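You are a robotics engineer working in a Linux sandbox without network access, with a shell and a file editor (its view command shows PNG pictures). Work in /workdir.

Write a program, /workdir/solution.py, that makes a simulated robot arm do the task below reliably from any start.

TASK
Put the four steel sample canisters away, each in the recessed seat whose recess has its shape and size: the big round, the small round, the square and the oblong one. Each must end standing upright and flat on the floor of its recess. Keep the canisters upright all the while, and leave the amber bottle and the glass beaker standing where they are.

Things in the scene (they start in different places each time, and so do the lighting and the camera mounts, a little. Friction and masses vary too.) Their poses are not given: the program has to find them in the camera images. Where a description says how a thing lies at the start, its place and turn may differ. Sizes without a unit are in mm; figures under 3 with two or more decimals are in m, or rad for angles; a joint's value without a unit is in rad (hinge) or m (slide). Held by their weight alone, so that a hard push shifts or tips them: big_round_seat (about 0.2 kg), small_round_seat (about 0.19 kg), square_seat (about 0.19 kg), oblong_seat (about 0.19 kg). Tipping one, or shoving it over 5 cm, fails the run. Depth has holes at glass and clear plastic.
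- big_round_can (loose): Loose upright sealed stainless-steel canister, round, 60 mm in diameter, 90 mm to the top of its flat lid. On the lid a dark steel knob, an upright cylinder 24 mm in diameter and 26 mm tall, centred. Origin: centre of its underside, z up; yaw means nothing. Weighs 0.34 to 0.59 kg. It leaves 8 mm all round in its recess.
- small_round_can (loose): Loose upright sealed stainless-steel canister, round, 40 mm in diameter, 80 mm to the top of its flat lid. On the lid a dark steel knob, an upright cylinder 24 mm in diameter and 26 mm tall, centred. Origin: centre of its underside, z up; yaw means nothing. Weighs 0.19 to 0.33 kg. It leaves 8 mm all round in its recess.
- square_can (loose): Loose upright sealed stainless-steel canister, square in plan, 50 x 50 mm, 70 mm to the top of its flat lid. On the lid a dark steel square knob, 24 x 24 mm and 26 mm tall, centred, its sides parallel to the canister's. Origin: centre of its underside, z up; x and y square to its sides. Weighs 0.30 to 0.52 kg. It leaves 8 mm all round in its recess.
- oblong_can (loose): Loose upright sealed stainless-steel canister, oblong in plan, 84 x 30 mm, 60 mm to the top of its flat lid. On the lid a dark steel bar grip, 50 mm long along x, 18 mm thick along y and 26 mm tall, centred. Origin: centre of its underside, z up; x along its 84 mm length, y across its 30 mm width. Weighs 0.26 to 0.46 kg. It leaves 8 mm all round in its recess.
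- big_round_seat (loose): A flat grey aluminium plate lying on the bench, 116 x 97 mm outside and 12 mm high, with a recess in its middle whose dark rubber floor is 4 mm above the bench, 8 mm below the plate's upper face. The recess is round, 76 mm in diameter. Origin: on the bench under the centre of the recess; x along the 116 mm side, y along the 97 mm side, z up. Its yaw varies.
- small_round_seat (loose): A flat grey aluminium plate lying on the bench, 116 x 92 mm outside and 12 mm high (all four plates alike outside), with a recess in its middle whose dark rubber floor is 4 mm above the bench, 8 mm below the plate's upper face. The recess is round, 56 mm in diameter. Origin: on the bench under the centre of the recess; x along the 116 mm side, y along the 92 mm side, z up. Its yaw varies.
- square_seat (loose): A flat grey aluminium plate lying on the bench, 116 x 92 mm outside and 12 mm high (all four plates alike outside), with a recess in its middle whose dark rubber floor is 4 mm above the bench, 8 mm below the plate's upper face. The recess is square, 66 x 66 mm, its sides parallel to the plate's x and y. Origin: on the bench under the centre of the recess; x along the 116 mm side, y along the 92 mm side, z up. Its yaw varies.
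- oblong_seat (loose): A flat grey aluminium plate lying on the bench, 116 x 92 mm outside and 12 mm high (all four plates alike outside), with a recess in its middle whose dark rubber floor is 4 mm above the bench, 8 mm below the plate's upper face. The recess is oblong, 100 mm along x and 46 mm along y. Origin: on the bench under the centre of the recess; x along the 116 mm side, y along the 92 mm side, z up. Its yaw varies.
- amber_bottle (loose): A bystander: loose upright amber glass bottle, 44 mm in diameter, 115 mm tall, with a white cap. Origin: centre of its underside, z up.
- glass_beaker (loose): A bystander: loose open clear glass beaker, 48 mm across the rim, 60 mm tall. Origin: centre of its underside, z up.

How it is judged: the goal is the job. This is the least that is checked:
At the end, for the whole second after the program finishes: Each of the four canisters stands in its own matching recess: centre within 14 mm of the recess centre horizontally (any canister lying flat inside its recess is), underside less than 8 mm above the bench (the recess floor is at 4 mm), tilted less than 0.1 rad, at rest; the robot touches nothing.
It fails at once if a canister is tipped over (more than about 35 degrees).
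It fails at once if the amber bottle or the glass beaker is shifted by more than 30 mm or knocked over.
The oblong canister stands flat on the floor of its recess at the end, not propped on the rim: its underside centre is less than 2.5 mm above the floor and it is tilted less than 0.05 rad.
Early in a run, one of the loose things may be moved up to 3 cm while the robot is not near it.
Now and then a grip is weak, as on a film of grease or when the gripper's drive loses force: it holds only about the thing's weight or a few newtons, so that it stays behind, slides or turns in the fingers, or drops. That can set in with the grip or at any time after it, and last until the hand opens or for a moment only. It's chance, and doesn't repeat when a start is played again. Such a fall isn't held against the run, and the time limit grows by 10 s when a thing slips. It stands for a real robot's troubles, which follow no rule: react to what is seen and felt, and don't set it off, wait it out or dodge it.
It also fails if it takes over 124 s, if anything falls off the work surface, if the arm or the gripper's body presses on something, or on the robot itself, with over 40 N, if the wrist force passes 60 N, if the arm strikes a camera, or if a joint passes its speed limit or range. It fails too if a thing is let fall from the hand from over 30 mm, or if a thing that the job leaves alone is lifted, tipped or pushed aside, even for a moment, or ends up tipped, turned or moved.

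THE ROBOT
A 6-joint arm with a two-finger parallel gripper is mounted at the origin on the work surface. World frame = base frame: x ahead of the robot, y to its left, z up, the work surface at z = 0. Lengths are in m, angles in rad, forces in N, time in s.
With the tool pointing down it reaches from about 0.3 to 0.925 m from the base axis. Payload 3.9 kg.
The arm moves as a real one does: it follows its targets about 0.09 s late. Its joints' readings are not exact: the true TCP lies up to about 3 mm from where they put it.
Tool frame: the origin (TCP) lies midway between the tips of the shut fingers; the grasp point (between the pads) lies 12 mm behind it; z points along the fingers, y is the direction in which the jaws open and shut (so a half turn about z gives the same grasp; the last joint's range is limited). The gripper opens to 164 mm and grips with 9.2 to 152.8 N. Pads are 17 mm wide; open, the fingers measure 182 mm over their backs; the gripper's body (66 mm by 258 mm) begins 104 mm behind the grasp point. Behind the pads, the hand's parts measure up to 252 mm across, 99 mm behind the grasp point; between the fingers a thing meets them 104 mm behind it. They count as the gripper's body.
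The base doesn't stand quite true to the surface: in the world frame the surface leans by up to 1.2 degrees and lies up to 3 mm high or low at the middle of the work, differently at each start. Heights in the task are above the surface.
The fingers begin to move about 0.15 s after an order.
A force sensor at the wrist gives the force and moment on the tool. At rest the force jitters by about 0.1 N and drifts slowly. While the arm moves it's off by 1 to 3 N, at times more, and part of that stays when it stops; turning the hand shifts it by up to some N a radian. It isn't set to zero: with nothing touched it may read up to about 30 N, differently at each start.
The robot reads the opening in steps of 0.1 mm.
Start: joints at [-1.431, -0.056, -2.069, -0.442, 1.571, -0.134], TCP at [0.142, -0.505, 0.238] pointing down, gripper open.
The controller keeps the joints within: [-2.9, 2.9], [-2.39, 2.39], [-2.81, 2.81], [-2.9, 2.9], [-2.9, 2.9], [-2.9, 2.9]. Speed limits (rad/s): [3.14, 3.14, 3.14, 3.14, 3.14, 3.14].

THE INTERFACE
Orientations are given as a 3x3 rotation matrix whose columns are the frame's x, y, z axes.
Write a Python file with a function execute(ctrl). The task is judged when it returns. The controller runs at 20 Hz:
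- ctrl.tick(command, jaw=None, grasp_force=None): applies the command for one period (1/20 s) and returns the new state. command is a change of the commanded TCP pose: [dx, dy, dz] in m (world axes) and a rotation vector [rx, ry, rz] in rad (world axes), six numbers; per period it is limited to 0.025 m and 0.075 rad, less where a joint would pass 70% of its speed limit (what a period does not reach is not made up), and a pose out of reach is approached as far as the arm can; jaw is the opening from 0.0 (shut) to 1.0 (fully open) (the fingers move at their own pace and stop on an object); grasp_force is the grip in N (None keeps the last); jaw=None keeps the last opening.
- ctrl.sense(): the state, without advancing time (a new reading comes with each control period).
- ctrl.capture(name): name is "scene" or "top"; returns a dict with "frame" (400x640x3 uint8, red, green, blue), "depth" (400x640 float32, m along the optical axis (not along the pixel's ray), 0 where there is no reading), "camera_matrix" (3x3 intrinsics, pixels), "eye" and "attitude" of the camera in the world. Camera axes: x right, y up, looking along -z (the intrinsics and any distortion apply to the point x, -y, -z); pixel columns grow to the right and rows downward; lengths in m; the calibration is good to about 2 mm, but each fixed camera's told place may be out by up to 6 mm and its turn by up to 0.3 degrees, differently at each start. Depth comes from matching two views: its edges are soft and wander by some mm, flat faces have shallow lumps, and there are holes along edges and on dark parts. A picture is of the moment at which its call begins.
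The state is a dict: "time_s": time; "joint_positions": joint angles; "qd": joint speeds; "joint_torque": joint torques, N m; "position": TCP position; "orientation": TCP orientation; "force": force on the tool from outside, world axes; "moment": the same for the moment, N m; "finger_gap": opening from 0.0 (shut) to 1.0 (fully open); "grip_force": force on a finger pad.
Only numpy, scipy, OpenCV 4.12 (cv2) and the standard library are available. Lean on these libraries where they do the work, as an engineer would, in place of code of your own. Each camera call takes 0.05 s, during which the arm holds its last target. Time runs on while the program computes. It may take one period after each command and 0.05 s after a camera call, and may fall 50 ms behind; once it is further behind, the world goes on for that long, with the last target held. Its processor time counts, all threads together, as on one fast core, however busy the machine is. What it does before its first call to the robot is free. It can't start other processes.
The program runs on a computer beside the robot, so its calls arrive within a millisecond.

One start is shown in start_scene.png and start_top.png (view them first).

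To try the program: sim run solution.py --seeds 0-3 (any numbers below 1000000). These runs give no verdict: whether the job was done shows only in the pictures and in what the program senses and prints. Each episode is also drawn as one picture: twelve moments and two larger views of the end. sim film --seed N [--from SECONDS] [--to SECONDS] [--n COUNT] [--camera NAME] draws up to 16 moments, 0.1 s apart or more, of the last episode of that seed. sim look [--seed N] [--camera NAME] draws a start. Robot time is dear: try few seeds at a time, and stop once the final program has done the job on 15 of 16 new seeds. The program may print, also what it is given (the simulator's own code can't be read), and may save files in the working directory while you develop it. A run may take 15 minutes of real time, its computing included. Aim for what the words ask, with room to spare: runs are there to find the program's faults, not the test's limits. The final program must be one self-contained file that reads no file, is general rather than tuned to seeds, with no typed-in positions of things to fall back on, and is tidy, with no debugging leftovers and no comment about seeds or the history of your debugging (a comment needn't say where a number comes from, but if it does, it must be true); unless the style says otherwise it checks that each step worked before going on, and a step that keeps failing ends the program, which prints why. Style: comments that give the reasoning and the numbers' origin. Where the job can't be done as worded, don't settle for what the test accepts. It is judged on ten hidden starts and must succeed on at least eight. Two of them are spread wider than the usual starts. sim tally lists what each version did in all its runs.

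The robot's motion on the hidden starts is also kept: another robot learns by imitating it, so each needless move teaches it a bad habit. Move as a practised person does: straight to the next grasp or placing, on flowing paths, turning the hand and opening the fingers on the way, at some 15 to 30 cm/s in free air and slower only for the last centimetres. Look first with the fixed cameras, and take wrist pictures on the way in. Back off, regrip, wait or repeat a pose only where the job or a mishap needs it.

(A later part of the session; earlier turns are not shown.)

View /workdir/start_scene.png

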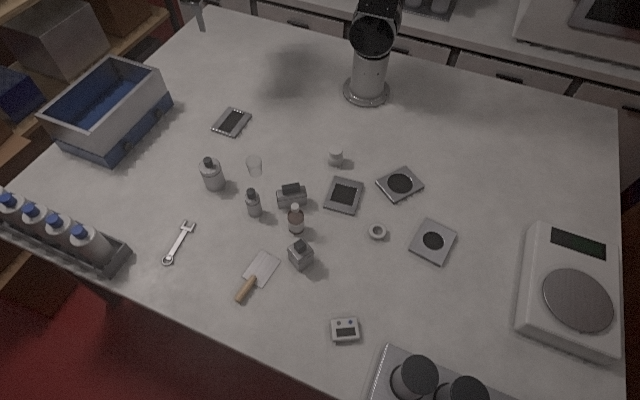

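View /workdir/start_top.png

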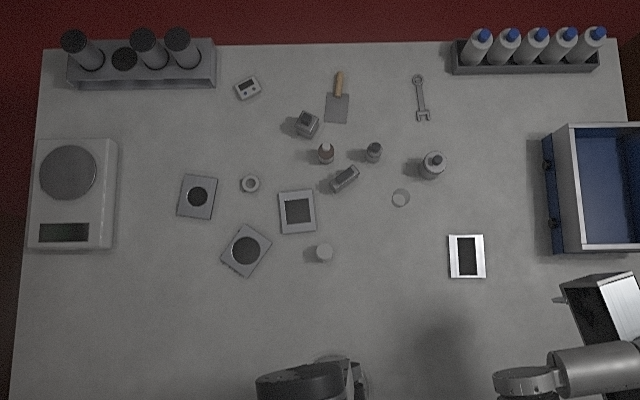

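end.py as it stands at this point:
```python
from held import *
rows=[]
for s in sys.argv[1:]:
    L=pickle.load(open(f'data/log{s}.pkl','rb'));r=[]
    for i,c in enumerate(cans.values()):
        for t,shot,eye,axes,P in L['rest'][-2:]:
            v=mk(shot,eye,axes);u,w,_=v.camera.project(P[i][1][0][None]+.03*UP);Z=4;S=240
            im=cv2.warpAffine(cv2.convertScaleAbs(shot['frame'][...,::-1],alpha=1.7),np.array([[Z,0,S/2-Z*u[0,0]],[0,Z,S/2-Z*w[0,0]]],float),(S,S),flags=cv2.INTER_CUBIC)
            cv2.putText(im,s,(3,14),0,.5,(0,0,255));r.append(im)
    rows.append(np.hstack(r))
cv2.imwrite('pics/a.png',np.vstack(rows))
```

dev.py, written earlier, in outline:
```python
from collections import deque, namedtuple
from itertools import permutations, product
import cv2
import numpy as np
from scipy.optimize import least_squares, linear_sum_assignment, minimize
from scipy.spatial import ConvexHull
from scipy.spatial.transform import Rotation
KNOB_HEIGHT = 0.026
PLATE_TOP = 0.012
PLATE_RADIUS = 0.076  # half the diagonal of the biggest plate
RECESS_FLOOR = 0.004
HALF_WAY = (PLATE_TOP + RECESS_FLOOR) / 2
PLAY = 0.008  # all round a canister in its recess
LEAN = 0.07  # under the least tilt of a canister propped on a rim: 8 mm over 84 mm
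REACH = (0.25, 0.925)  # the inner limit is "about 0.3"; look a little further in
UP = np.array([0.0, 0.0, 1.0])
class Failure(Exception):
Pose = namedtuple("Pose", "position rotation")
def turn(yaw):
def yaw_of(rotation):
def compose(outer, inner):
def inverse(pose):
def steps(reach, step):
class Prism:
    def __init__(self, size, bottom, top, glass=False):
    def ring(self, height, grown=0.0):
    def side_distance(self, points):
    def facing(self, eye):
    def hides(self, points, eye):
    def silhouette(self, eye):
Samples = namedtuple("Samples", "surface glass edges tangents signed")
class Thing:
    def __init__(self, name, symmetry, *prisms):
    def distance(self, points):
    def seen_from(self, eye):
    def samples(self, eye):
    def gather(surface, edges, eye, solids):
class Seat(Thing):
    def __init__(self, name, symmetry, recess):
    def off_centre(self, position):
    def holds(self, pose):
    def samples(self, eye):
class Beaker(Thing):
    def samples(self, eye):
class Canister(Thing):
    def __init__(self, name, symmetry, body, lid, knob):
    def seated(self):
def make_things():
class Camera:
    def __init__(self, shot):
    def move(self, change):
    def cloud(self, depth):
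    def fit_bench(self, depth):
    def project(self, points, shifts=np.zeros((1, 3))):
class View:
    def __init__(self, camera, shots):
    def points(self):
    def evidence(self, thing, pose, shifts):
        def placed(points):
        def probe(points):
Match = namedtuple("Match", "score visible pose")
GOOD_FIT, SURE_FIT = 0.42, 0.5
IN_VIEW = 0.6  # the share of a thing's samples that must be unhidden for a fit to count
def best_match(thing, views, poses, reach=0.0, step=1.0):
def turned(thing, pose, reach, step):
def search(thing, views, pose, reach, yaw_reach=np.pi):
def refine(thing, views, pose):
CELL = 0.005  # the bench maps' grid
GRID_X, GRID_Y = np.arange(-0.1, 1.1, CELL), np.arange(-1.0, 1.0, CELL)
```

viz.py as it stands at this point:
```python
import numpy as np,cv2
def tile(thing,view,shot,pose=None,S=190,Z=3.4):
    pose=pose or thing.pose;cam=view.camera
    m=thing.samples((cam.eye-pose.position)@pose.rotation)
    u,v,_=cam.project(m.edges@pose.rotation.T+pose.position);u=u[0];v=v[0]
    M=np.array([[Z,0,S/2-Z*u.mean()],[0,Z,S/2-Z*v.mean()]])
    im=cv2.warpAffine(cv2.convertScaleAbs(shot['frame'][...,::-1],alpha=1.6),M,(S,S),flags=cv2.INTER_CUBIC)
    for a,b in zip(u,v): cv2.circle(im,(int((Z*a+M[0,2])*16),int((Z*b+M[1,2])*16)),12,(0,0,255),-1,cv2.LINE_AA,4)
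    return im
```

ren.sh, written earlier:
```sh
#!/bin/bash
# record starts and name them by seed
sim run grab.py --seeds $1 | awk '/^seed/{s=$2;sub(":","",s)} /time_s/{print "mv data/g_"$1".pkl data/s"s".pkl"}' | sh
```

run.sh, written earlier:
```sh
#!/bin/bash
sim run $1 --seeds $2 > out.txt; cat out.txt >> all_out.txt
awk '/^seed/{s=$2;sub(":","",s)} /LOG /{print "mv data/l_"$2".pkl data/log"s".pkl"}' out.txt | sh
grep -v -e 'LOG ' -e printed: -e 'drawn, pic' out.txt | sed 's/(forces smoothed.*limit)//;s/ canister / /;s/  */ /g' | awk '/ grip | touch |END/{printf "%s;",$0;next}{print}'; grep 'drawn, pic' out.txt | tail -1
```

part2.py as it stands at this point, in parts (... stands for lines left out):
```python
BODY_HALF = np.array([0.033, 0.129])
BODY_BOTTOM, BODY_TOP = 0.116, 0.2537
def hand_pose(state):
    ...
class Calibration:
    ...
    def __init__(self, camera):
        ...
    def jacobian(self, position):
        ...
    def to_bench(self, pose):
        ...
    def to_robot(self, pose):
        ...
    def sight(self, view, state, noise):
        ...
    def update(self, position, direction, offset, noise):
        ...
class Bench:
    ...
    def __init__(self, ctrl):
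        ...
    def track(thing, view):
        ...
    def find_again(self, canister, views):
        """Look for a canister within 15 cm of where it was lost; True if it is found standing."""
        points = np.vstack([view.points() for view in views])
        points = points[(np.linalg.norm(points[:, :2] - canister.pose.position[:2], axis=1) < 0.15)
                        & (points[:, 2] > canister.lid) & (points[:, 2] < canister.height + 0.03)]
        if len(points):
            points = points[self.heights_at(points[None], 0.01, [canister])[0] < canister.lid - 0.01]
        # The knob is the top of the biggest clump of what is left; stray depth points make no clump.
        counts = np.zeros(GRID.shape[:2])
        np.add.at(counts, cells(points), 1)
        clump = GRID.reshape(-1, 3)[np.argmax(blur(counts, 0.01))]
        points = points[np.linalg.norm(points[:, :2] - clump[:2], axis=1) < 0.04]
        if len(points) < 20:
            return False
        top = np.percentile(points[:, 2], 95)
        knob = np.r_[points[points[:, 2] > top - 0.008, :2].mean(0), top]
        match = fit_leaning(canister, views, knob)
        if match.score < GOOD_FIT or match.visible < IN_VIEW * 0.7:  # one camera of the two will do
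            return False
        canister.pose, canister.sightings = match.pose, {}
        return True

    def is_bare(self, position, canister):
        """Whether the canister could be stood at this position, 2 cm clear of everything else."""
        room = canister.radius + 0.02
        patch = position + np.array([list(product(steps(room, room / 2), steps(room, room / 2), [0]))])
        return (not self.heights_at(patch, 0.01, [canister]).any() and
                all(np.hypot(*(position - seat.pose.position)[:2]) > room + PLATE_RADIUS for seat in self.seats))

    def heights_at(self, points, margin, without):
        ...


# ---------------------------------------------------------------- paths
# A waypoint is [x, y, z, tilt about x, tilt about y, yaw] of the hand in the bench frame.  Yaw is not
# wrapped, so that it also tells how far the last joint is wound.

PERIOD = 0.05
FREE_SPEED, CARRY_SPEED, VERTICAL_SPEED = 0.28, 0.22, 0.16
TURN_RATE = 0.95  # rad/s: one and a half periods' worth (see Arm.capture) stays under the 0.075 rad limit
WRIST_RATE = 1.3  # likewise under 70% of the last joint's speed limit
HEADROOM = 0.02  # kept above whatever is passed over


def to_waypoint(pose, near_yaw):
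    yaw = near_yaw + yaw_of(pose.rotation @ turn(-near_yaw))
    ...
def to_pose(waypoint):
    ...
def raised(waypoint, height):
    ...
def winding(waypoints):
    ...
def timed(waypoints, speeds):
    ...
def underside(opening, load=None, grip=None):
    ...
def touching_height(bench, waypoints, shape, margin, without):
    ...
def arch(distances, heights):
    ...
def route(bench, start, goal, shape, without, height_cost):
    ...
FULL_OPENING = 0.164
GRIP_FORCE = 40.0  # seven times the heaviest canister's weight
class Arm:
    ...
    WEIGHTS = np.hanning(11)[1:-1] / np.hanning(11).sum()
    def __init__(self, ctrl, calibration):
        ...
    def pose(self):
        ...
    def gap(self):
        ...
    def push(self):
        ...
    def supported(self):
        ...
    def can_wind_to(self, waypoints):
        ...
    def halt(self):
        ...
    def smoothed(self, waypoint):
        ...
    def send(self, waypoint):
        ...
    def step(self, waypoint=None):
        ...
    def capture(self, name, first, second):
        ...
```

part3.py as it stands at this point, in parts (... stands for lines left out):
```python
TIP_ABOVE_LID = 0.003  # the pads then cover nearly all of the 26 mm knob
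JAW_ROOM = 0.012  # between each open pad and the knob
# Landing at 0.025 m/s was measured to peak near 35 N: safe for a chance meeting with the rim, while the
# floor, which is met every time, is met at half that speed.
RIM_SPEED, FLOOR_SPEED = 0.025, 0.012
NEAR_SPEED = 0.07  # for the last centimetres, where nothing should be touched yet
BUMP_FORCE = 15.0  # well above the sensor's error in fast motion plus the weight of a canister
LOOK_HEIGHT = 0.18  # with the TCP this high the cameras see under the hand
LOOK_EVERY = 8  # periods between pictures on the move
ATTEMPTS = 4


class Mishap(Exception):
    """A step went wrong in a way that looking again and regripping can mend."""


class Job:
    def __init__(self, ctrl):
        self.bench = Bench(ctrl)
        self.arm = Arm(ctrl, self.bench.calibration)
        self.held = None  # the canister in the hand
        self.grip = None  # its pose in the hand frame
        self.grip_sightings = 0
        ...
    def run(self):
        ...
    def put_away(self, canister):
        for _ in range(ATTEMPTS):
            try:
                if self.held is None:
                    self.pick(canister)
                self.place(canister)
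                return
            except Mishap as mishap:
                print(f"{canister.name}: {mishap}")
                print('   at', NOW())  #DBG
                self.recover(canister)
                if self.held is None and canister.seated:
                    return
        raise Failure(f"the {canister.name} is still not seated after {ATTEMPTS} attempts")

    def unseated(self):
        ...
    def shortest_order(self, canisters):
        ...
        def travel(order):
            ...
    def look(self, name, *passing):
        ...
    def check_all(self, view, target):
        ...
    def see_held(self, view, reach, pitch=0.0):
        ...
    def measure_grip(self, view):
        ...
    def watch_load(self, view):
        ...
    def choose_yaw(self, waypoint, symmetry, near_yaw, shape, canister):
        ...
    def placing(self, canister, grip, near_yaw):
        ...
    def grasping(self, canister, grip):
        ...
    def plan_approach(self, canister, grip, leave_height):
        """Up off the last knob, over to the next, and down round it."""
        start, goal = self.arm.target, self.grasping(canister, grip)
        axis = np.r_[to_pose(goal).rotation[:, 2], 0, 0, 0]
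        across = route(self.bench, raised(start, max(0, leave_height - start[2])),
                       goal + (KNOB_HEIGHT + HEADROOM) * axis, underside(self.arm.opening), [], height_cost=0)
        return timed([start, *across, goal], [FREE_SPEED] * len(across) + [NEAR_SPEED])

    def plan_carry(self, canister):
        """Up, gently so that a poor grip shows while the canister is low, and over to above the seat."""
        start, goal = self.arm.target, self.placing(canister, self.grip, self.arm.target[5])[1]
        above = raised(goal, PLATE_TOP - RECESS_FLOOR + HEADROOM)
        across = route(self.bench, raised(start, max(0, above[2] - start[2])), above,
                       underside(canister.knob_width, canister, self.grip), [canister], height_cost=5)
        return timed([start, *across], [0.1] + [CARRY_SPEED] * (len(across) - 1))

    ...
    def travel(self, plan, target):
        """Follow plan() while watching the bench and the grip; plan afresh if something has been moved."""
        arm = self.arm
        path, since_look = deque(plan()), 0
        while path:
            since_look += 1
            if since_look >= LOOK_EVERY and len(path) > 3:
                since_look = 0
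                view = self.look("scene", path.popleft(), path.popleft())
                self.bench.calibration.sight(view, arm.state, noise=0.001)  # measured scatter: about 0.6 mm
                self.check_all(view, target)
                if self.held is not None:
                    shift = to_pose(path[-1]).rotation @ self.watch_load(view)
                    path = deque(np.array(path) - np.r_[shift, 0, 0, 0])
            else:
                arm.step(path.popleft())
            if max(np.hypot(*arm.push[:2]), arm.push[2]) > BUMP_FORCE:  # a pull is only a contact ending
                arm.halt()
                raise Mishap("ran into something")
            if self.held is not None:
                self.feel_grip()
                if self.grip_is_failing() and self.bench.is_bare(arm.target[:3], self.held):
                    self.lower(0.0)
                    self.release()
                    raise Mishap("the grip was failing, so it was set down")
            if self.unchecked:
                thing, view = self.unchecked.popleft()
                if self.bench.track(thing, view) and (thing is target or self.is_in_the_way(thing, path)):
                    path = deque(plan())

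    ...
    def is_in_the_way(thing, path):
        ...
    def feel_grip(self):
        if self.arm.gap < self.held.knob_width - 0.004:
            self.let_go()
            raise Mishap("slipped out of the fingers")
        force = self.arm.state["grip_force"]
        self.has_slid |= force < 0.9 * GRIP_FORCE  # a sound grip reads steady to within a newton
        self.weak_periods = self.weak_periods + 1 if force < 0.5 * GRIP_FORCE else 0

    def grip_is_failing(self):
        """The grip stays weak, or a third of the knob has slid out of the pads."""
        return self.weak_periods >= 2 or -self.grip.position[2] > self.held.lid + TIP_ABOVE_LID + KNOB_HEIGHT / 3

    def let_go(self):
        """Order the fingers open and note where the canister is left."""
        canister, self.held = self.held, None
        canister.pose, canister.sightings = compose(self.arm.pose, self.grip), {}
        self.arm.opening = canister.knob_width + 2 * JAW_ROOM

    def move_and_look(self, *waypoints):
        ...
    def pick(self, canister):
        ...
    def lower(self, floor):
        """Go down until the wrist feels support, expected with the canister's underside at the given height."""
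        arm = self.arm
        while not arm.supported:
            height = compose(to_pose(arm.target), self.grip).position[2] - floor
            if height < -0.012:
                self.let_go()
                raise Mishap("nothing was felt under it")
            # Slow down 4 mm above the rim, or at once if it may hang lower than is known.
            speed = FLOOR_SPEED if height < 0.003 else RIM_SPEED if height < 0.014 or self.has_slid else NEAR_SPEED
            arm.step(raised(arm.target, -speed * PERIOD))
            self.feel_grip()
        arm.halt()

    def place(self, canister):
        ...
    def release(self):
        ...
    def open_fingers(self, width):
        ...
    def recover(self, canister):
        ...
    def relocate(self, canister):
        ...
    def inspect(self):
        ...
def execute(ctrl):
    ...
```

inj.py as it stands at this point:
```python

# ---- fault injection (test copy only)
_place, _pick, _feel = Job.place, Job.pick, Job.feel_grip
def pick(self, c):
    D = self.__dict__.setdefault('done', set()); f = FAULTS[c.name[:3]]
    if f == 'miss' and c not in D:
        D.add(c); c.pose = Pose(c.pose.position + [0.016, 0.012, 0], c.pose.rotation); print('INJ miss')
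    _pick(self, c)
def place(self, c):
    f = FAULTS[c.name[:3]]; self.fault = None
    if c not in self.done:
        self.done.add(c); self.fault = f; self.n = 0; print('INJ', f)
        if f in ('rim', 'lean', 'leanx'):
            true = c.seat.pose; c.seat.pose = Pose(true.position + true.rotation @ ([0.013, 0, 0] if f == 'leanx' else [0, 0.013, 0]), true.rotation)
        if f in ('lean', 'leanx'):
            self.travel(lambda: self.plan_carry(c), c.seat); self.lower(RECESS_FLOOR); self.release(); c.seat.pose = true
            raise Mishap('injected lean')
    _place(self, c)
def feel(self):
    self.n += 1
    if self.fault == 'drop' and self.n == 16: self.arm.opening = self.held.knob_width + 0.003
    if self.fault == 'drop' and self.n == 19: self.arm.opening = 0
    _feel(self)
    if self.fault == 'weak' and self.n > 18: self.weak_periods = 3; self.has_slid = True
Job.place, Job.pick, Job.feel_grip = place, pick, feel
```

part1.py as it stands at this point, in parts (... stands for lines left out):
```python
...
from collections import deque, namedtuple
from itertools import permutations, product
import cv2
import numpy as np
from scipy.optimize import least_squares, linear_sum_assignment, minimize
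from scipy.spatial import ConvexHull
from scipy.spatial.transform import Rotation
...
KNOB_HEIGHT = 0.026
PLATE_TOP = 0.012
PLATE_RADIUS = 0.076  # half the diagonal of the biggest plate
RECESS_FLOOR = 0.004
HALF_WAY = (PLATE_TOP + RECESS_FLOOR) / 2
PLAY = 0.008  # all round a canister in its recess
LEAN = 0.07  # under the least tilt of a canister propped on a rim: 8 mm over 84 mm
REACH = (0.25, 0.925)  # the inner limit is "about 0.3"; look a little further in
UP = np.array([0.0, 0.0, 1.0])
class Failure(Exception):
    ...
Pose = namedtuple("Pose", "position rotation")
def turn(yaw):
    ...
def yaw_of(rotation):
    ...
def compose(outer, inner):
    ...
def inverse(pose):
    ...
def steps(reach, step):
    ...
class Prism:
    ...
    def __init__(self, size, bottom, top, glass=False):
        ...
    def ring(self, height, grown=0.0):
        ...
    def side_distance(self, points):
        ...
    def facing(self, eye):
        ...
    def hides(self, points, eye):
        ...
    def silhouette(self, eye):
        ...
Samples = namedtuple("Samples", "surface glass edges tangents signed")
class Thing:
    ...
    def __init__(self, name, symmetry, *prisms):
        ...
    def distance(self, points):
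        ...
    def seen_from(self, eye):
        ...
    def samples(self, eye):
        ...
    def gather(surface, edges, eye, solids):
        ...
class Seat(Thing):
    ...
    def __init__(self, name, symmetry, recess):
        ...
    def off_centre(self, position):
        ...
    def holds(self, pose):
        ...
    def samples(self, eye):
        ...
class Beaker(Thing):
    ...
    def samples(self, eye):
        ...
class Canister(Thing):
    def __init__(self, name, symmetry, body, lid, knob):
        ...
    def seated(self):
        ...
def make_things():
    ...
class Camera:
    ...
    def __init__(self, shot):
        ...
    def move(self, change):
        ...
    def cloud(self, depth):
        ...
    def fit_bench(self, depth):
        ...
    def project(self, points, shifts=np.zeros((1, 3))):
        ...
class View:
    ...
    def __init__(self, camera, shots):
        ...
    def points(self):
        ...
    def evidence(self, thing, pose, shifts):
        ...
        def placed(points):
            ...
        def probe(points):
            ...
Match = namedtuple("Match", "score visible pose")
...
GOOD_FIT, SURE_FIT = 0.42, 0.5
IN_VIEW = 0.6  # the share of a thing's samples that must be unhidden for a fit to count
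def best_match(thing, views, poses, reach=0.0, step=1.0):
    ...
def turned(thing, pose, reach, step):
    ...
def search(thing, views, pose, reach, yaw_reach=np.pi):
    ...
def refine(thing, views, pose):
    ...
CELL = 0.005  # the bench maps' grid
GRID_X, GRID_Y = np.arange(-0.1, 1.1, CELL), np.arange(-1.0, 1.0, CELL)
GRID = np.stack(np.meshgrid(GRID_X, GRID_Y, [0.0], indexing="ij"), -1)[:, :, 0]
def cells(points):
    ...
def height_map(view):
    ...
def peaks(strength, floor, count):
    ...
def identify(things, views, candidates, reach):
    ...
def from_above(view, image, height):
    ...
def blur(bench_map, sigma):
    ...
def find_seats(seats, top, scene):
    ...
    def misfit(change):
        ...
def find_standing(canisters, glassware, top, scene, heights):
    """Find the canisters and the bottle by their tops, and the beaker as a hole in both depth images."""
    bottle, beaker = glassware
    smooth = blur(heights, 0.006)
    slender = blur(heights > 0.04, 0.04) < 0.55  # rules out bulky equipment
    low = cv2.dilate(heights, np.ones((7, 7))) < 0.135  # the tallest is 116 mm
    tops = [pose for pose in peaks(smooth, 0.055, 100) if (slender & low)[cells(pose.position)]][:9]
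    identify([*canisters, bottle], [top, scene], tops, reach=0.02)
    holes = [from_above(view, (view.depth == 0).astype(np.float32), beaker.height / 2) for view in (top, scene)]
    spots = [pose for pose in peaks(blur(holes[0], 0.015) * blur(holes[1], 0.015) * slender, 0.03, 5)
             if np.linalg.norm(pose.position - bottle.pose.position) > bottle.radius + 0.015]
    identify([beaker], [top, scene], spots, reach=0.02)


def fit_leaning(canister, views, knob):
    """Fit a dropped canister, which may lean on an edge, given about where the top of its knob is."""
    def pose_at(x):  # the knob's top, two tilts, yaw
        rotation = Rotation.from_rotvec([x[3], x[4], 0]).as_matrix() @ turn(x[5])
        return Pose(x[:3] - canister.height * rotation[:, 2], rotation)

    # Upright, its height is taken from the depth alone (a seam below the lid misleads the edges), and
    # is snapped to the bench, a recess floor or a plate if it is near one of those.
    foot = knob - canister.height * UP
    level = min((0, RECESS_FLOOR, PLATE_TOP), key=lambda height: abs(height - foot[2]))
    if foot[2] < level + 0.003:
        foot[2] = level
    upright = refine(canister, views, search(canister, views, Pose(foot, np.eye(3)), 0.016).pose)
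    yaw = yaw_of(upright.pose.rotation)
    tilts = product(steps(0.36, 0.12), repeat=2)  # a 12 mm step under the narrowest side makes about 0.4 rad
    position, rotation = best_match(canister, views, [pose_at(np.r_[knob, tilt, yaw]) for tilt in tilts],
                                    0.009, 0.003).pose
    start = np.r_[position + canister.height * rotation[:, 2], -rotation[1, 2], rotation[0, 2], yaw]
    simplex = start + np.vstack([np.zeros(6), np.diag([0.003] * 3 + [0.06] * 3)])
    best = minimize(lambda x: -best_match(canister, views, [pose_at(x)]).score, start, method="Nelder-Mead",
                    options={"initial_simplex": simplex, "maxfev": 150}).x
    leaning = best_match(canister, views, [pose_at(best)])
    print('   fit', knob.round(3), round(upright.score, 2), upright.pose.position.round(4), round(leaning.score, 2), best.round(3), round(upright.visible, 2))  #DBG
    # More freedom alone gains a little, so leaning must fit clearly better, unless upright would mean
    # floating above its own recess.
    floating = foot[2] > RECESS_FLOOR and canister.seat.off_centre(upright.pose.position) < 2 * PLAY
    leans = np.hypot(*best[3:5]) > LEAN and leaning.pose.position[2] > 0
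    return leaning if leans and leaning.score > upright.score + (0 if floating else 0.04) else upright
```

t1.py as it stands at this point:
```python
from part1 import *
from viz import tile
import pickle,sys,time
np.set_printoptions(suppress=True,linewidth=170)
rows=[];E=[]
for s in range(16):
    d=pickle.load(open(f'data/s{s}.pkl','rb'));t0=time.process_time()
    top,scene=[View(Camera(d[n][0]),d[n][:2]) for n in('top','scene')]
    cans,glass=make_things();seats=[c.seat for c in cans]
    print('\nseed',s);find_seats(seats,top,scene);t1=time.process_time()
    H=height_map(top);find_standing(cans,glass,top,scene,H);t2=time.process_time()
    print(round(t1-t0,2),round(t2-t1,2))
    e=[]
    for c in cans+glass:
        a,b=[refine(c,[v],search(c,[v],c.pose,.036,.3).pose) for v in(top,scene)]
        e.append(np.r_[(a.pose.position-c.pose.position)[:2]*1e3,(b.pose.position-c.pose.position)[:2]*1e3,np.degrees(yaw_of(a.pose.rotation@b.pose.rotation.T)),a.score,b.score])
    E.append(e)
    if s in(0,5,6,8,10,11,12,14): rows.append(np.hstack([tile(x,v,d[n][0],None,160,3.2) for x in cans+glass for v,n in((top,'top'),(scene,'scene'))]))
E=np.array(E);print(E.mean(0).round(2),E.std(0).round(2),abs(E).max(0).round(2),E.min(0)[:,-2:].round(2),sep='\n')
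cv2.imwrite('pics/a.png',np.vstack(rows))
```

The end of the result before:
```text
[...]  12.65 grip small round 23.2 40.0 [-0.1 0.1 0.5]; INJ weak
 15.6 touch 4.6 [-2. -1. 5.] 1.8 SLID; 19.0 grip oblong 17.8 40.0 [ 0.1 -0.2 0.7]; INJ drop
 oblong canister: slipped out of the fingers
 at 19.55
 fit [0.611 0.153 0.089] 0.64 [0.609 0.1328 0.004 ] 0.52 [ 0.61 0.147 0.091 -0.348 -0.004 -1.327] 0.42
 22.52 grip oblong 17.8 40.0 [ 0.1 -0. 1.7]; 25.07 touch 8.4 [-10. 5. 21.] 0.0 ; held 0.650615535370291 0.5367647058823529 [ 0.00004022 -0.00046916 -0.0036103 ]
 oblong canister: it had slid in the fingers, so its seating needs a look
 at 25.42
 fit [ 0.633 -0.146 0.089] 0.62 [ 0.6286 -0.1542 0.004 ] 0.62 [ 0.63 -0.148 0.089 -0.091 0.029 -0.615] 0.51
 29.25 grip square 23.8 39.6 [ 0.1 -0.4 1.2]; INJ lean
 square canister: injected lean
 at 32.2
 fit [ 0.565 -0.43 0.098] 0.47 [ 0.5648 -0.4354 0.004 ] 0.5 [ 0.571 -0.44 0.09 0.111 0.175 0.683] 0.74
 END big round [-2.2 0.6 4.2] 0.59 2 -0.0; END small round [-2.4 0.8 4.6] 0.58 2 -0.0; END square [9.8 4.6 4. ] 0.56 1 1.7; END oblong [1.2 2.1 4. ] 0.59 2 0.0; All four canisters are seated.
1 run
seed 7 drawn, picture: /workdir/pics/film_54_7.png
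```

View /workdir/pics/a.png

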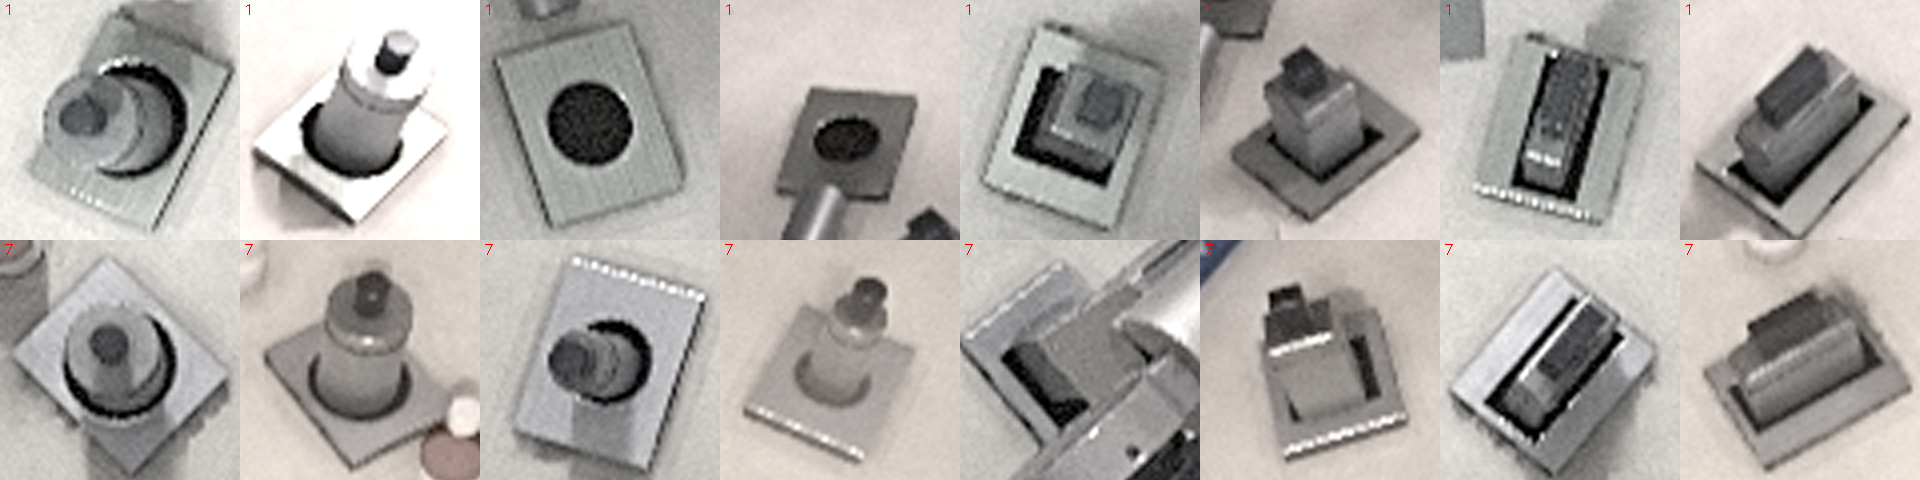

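```bash
cd /workdir; python3 - <<'E'
def rep(s,a,b):
    assert a in s,a
    return s.replace(a,b)
s=open('part2.py').read()
s=rep(s,"FREE_SPEED, CARRY_SPEED, VERTICAL_SPEED = 0.28, 0.22, 0.16\n","""FREE_SPEED, VERTICAL_SPEED = 0.28, 0.16
# By their energy balance, the two narrow canisters trip over if they land at 0.31 to 0.36 m/s.
CARRY_SPEED, NARROW_CARRY_SPEED = 0.23, 0.18
""")
s=rep(s,'''        """Whether the canister could be stood at this position, 2 cm clear of everything else."""
''','''        """Whether the canister could be stood on the bench here: where it stood, or 2 cm clear of all else."""
        if np.hypot(*(position - canister.pose.position)[:2]) < 0.008 and canister.pose.position[2] < 0.001:
            return True
''')
open('part2.py','w').write(s)
s=open('part3.py').read()
s=rep(s,"ATTEMPTS = 4","ATTEMPTS = 5")
s=rep(s,'''class Job:''','''class SetDown(Mishap):
    """A canister was stood on the bench in good time; the open fingers are still round its knob."""


class Job:''')
s=rep(s,'''                self.recover(canister)
                if self.held is None and canister.seated:
                    return
''','''                if isinstance(mishap, SetDown):
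                    continue
                # Sight alone can miss a slight lean, so a canister is only left as it fell if it both
                # left the hand over the middle of its recess and is seen there.
                left_at = canister.pose.position
                self.recover(canister)
                off_centre = max(map(canister.seat.off_centre, (left_at, canister.pose.position)))
                if self.held is None and canister.seated and off_centre < PLAY - 0.002:
                    return
''')
s=rep(s,'''                if self.grip_is_failing() and self.bench.is_bare(arm.target[:3], self.held):
                    self.lower(0.0)
                    self.release()
                    raise Mishap("the grip was failing, so it was set down")
''','''                if self.grip_is_failing():
                    self.set_down_if_possible(self.held)
''')
s=rep(s,'''    def let_go(self)''','''    def set_down_if_possible(self, canister):
        """Stand the canister on the bench, if there is room where the hand can stop."""
        arm = self.arm
        barely_moving = np.hypot(*(arm.target[:2] - arm.pose.position[:2])) < 0.02
        if barely_moving and self.bench.is_bare(arm.pose.position, canister):
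            arm.halt()
        if self.bench.is_bare(arm.target[:3], canister):
            if compose(to_pose(arm.target), self.grip).position[2] > 0.0015:  # unless it has not yet lifted
                self.lower(0.0)
            self.release()
            canister.pose = Pose(canister.pose.position * [1, 1, 0], turn(yaw_of(canister.pose.rotation)))
            raise SetDown("the grip was failing, so it was set down to be gripped afresh")

    def let_go(self)''')
s=rep(s,"force < 0.5 * GRIP_FORCE","force < 0.8 * GRIP_FORCE")
s=rep(s,'''        axis = np.r_[to_pose(goal)''','''        if np.all(np.abs(goal - start) < [0.008, 0.008, KNOB_HEIGHT, 0.1, 0.1, 0.1]):  # round the knob already
            return timed([start, goal], NEAR_SPEED)
        axis = np.r_[to_pose(goal)''')
s=rep(s,"        return timed([start, *across], [0.1] + [CARRY_SPEED] * (len(across) - 1))","""        speed = NARROW_CARRY_SPEED if 2 * canister.prisms[0].half.min() < 0.045 else CARRY_SPEED
        return timed([start, *across], [0.1] + [speed] * (len(across) - 1))""")
s=rep(s,'''            # Slow down 4 mm above the rim, or at once if it may hang lower than is known.
            speed = FLOOR_SPEED if height < 0.003 else RIM_SPEED if height < 0.014 or self.has_slid else NEAR_SPEED
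''','''            # Be slow from 6 mm above the rim, or from a knob's height if it may hang lower than is known.
            slow_from = KNOB_HEIGHT if self.has_slid else 0.014
            speed = np.select([height < 0.003, height < slow_from, height < 0.04],
                              [FLOOR_SPEED, RIM_SPEED, NEAR_SPEED], VERTICAL_SPEED)
''')
open('part3.py','w').write(s)
s=open('inj.py').read()
s=s.replace("Job.place, Job.pick, Job.feel_grip = place","    if self.fault == 'weak0' and self.n > 4: self.weak_periods = 3; self.has_slid = True\nJob.place, Job.pick, Job.feel_grip = place")
open('inj.py','w').write(s)
E
. ./mk.sh; mk "weak0 drop lean weak"; ./run.sh exp.py 7;  mk "weak weak0 weak0 drop"; ./run.sh exp.py 2;  python3 end.py 7 2
```

View /workdir/pics/a.png

```text
seed 7: ran (43.94 s, 1.14 s of it while the program computed)
 peaks : {'wrist_N': 14.77, 'joint_speed': 0.5}
 3.21 grip big round 23.2 40.0 [-0.5 0.3 1.4]; INJ weak0
 big round canister: the grip was failing, so it was set down to be gripped afresh; at 3.71
 4.51 grip big round 23.2 40.0 [ 0.3 -0.2 0.2]; 7.16 MOVED oblong seat [22.5 6. 0. ] 0.01 0.15 0.69 1.0
 8.46 touch 4.2 [-3. -1. 11.] -0.7 ; 11.61 grip small round 23.2 40.0 [-0.1 -0.2 0.8]; INJ drop
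 small round canister: slipped out of the fingers
 at 12.91
 fit [0.376 0.411 0.108] 0.54 [0.3683 0.4125 0.004 ] 0.54 [ 0.368 0.414 0.107 -0.009 0.006 0.021] 0.9
 15.7 grip small round 23.2 40.0 [-0. -0.4 0.4]; 17.65 touch 8.3 [-1. -1. 10.] 0.0 ; held 0.4889433162728536 0.97 [ 0.0010575 -0.00079092 0.00225709]
 small round canister: it had slid in the fingers, so its seating needs a look
 at 18.0
 fit [0.265 0.329 0.109] 0.58 [0.2665 0.331 0.004 ] 0.6 [ 0.266 0.331 0.11 -0.002 -0.003 0.012] 1.0
 22.07 grip oblong 17.8 39.9 [ 0.4 -0.2 1.2]; INJ weak
 oblong canister: the grip was failing, so it was set down to be gripped afresh; at 24.82
 25.62 grip oblong 17.8 39.9 [ 0.1 0.4 -0. ]; 28.02 touch 3.9 [-4. 2. 10.] 0.0 ; 31.02 grip square 23.9 39.6 [-0.2 -0.6 0.7]; INJ lean
 square canister: injected lean
 at 33.92
 fit [ 0.566 -0.43 0.098] 0.5 [ 0.564 -0.4347 0.004 ] 0.54 [ 0.559 -0.44 0.1 0.106 -0.099 0.667] 0.79
 square canister: the fingers came down on it
 at 36.58
 fit [ 0.561 -0.434 0.099] 0.52 [ 0.5633 -0.4334 0.004 ] 0.59 [ 0.557 -0.442 0.1 0.148 -0.116 0.685] 0.7
 39.54 grip square 24.0 39.1 [ 0.8 -2.4 4.7]; 41.29 touch 1.6 [-3. 1. 6.] -0.0 ; END big round [1.2 0.9 4.2] 0.59 2 0.0; END small round [-1.3 1.2 4. ] 0.6 2 0.0; END square [0. 0.2 1.6] 0.7 1 8.6; END oblong [-0.1 -0.6 3.9] 0.6 2 -1.1; All four canisters are seated.
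1 run
seed 7 drawn, picture: /workdir/pics/film_55_7.png
seed 2: ran (45.93 s, 1.02 s of it while the program computed)
 peaks : {'wrist_N': 9.33, 'joint_speed': 0.31}
 2.04 MOVED square [ 9.5 28.5 0. ] -0.05 0.22 0.6 1.0
 3.54 grip big round 23.2 40.0 [0.2 0. 0.6]; INJ weak
 big round canister: the grip was failing, so it was set down to be gripped afresh; at 7.19
 9.14 grip big round 23.2 40.0 [0.4 0.3 0.3]; 13.64 touch 3.9 [-1. -1. 6.] -0.1 ; 18.19 grip small round 23.2 39.9 [ 0.2 -0. 0.4]; INJ weak0
 small round canister: the grip was failing, so it was set down to be gripped afresh; at 18.69
 19.49 grip small round 23.2 39.9 [-0.1 0.1 0.2]; 24.34 touch 3.7 [-1. -0. 5.] -0.1 ; 26.74 grip square 24.3 38.4 [-0. -0.8 2.1]; INJ weak0
 square canister: the grip was failing, so it was set down to be gripped afresh; at 27.19
 27.99 grip square 24.3 38.5 [ 0.4 0.2 -0. ]; 30.99 touch 3.8 [-2. -1. 7.] 1.0 ; 34.34 grip oblong 17.8 39.6 [-0.2 0.1 0.9]; INJ drop
 oblong canister: slipped out of the fingers
 at 35.64
 fit [ 0.674 -0.046 0.085] 0.6 [ 0.6693 -0.048 0. ] 0.62 [ 0.669 -0.046 0.089 -0.019 -0.005 -1.278] 0.51
 38.73 grip oblong 17.8 39.8 [-0.6 0. 1.1]; 43.23 touch 3.9 [-0. -1. 5.] -1.1 ; END small round [ 0.6 -0.2 3.7] 0.62 2 -0.0; END square [-1.3 1.4 3.8] 0.61 2 3.4; END oblong [0.6 0.4 3.9] 0.65 2 -1.7; All four canisters are seated.
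1 run
seed 2 drawn, picture: /workdir/pics/film_56_2.png
```

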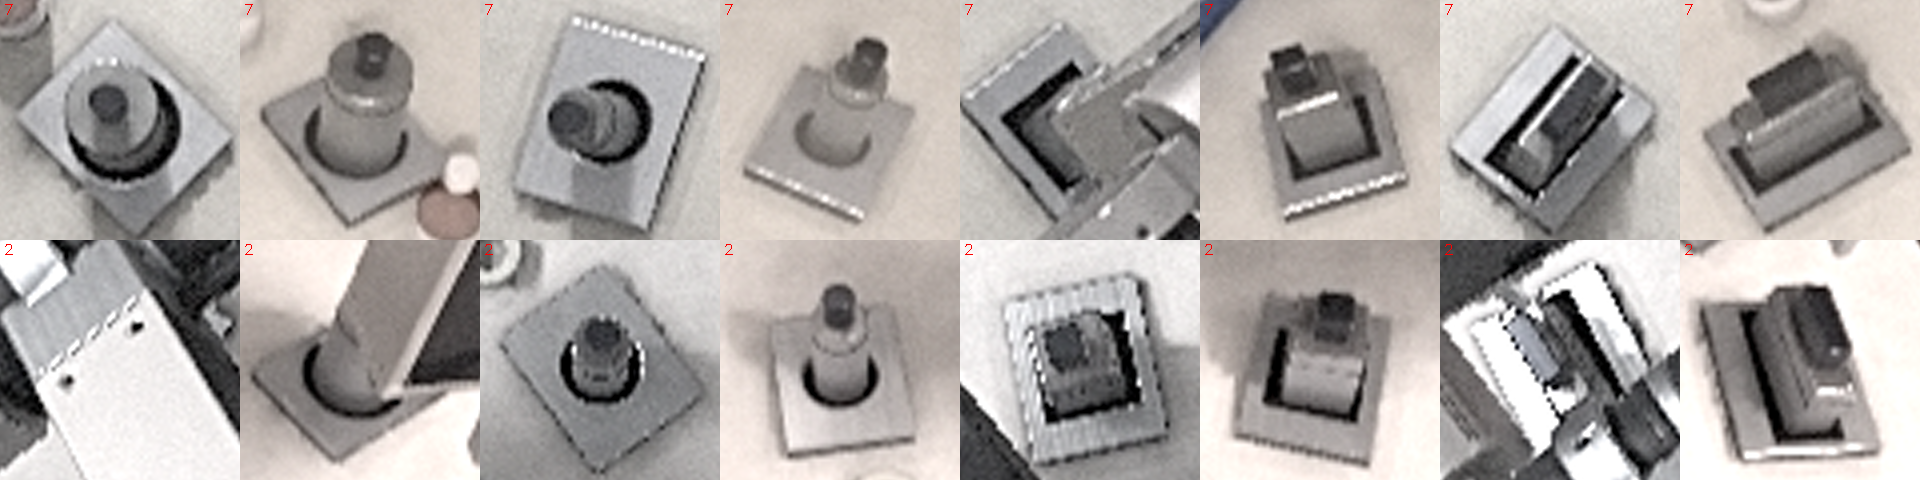

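```bash
cd /workdir; python3 - <<'E'
def rep(s,a,b):
    assert a in s,a
    return s.replace(a,b)
s=open('part1.py').read()
a=s.index('    # Upright, its height');b=s.index('    upright = refine(')
s=s[:a]+'''    # Upright, its height is taken from the depth alone (a seam below the lid misleads the edges), and
    # is snapped to the nearest level it could be standing on, unless it is clearly higher.
    foot = knob - canister.height * UP
    level = min(levels, key=lambda height: abs(height - foot[2]))
    if foot[2] < level + 0.004:
        foot[2] = level
'''+s[b:]
s=rep(s,"def fit_leaning(canister, views, knob)","def fit_leaning(canister, views, knob, levels)")
s=rep(s,"[:9]","[:11]")
s=rep(s,"    spots = [pose for pose in peaks(blur(holes[0], 0.015) * blur(holes[1], 0.015) * slender, 0.03, 5)\n","    glassy = blur(holes[0], 0.015) * (blur(holes[1], 0.015) + 0.2) * slender  # the scene camera may have it hidden\n    spots = [pose for pose in peaks(glassy, 0.03, 8)\n")
open('part1.py','w').write(s)
s=open('part2.py').read()
s=rep(s,"        match = fit_leaning(canister, views, knob)\n","""        to_seat = min(np.hypot(*(knob - seat.pose.position)[:2]) for seat in self.seats)
        match = fit_leaning(canister, views, knob, levels=(RECESS_FLOOR if to_seat < 0.04 else 0, PLATE_TOP))
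""")
open('part2.py','w').write(s)
E
. ./mk.sh; mk x; sed -i 's/range(6)/range(2)/' grab.py; ./ren.sh 100-129
cat > t2.py <<'E'
import dev
from dev import *
from viz import tile
import glob,time
old=dev.linear_sum_assignment;M=[]
def lsa(S,maximize):
    S=np.array(S);i,j=old(S,maximize=True);m=[]
    for a,b in zip(i,j):
        T=S.copy();T[a,b]=-1;m.append(S[i,j].sum()-T[old(T,maximize=True)].sum())
    M.append((S[i,j].min(),min(m),j.max(),S.shape[1]));return i,j
dev.linear_sum_assignment=lsa
class C:
    def __init__(s,d): s.d=d;s.n=0
    def capture(s,n): s.n+=1;return s.d[n][s.n%2]
    def sense(s): return s.d['state']
T=[];P=[]
for s in [*range(16),*range(100,130)]:
    d=pickle.load(open(f'data/s{s}.pkl','rb'));M.clear()
    try:b=Bench(C(d))
    except Failure as e: print(s,e);continue
    v=View(b.cameras['top'],d['top'][:2]);H=height_map(v);sl=blur(H>.04,.04)
    print(s,*[np.round(m,2) for m in M],max(sl[cells(t.pose.position)] for t in b.standing).round(2),[t.name for t in b.standing+b.seats if len(t.sightings)<2])
    P+=[t.pose.position for t in b.canisters+b.seats]
    v=View(b.cameras['scene'],d['scene'][:2])
    if s>=100:T.append(np.hstack([tile(t,v,d['scene'][0],None,106,2.2) for t in b.standing]))
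print(np.min(P,0),np.max(P,0))
cv2.imwrite('pics/a.png',np.vstack([np.hstack(T[i:i+3]) for i in range(0,len(T)-2,3)]))
E
OPENBLAS_NUM_THREADS=1 python3 t2.py
```

View /workdir/pics/a.png

```text
0 [0.73 0.42 3.   7.  ] [0.49 0.13 4.   9.  ] [0.68 0.09 0.   7.  ] 0.27 []
1 [0.69 0.36 3.   7.  ] [0.52 0.19 6.   8.  ] [0.67 0.05 0.   7.  ] 0.24 []
2 [0.77 0.37 3.   8.  ] [0.52 0.03 4.   9.  ] [0.68 0.13 1.   7.  ] 0.29 []
3 [0.75 0.37 3.   8.  ] [0.54 0.13 6.   8.  ] [0.64 0.1  0.   7.  ] 0.26 []
4 [0.78 0.38 3.   7.  ] [0.54 0.11 6.   9.  ] [0.69 0.12 0.   7.  ] 0.27 []
5 [0.77 0.41 3.   8.  ] [0.53 0.15 6.   8.  ] [0.63 0.05 0.   7.  ] 0.27 []
6 [0.69 0.35 3.   8.  ] [0.5  0.09 7.   8.  ] [0.7  0.11 0.   7.  ] 0.28 []
7 [0.75 0.37 3.   8.  ] [ 0.52  0.12  4.   10.  ] [0.68 0.09 0.   7.  ] 0.3 []
8 [0.77 0.35 3.   8.  ] [0.48 0.1  5.   8.  ] [0.69 0.15 0.   7.  ] 0.28 []
9 [0.75 0.34 3.   7.  ] [0.5  0.17 5.   9.  ] [0.69 0.08 0.   7.  ] 0.24 []
10 [0.71 0.38 3.   8.  ] [0.48 0.23 4.   6.  ] [0.67 0.13 0.   7.  ] 0.27 []
11 [0.76 0.35 3.   8.  ] [0.51 0.18 4.   8.  ] [0.69 0.14 0.   7.  ] 0.26 []
12 [0.75 0.35 3.   8.  ] [0.51 0.14 5.   9.  ] [0.66 0.09 0.   7.  ] 0.26 []
13 [0.7  0.33 3.   8.  ] [0.51 0.07 4.   8.  ] [0.68 0.13 0.   7.  ] 0.29 []
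14 [0.76 0.37 3.   8.  ] [0.49 0.19 6.   8.  ] [0.67 0.04 0.   7.  ] 0.28 []
15 [0.67 0.35 3.   8.  ] [0.48 0.13 6.   8.  ] [0.7  0.14 0.   7.  ] 0.27 []
100 [0.65 0.35 3.   8.  ] [0.5  0.22 4.   6.  ] [0.67 0.12 0.   7.  ] 0.27 []
101 [0.66 0.32 3.   8.  ] [0.49 0.16 4.   7.  ] [0.7  0.16 0.   7.  ] 0.27 []
102 [0.67 0.35 3.   8.  ] [0.42 0.16 4.   6.  ] [0.74 0.02 1.   7.  ] 0.56 []
103 [0.73 0.37 3.   8.  ] [0.54 0.07 4.   8.  ] [0.68 0.12 1.   7.  ] 0.27 []
104 [0.78 0.39 3.   8.  ] [0.44 0.09 5.   7.  ] [0.81 0.13 0.   7.  ] 0.6 []
105 [0.73 0.4  3.   7.  ] [0.52 0.15 4.   9.  ] [0.68 0.08 1.   7.  ] 0.29 []
106 [0.73 0.35 3.   8.  ] [0.47 0.19 5.   8.  ] [0.65 0.1  0.   7.  ] 0.28 []
107 [0.75 0.41 3.   8.  ] [0.51 0.16 6.   7.  ] [0.64 0.06 0.   7.  ] 0.29 []
108 [0.8  0.39 3.   8.  ] [0.52 0.15 6.   9.  ] [0.7  0.06 0.   7.  ] 0.31 []
109 [0.74 0.34 3.   8.  ] [0.51 0.15 4.   8.  ] [0.67 0.04 0.   7.  ] 0.29 []
110 [0.76 0.39 3.   8.  ] [0.48 0.12 4.   7.  ] [0.66 0.04 1.   7.  ] 0.29 []
111 [0.76 0.36 3.   8.  ] [0.51 0.15 6.   8.  ] [0.67 0.09 1.   7.  ] 0.28 []
112 [0.78 0.34 3.   8.  ] [0.53 0.16 5.   7.  ] [0.7  0.09 0.   7.  ] 0.25 []
113 [0.71 0.38 3.   8.  ] [0.52 0.09 6.   8.  ] [0.68 0.12 0.   7.  ] 0.31 []
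114 [0.74 0.37 3.   8.  ] [0.51 0.14 4.   7.  ] [0.7  0.15 0.   7.  ] 0.26 []
115 [0.72 0.34 3.   8.  ] [0.52 0.14 4.   7.  ] [0.72 0.17 0.   7.  ] 0.26 []
116 [0.68 0.34 3.   8.  ] [0.48 0.17 5.   7.  ] [0.66 0.06 0.   7.  ] 0.27 []
117 [0.75 0.34 3.   8.  ] [0.49 0.15 6.   7.  ] [0.68 0.13 0.   7.  ] 0.3 []
118 [0.76 0.35 3.   8.  ] [0.5  0.21 4.   8.  ] [0.68 0.14 0.   7.  ] 0.3 []
119 [0.75 0.42 3.   8.  ] [0.5  0.15 4.   8.  ] [0.69 0.08 1.   7.  ] 0.28 []
120 [0.76 0.38 3.   8.  ] [0.52 0.18 5.   8.  ] [0.67 0.09 0.   7.  ] 0.27 []
121 [0.72 0.35 3.   8.  ] [0.49 0.21 5.   8.  ] [0.69 0.13 0.   7.  ] 0.29 []
122 [0.71 0.32 3.   8.  ] [0.51 0.17 4.   8.  ] [0.64 0.08 0.   7.  ] 0.27 []
123 cannot find the amber bottle (best fit 0.42)
124 [0.75 0.42 3.   8.  ] [0.5  0.13 5.   7.  ] [0.66 0.1  0.   7.  ] 0.27 []
125 [0.67 0.34 3.   8.  ] [0.45 0.14 4.   8.  ] [0.73 0.18 0.   7.  ] 0.28 []
126 [0.75 0.37 3.   8.  ] [0.53 0.2  7.   8.  ] [0.7  0.16 0.   7.  ] 0.32 []
127 [0.72 0.38 3.   8.  ] [0.47 0.09 5.   8.  ] [0.72 0.17 0.   7.  ] 0.25 []
128 [0.79 0.38 3.   8.  ] [0.51 0.12 7.   8.  ] [0.66 0.09 0.   7.  ] 0.26 []
129 [0.75 0.39 3.   8.  ] [0.53 0.16 4.   7.  ] [0.68 0.14 0.   7.  ] 0.27 []
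[ 0.262      -0.51995927  0.        ] [0.716      0.50557814 0.        ]
```

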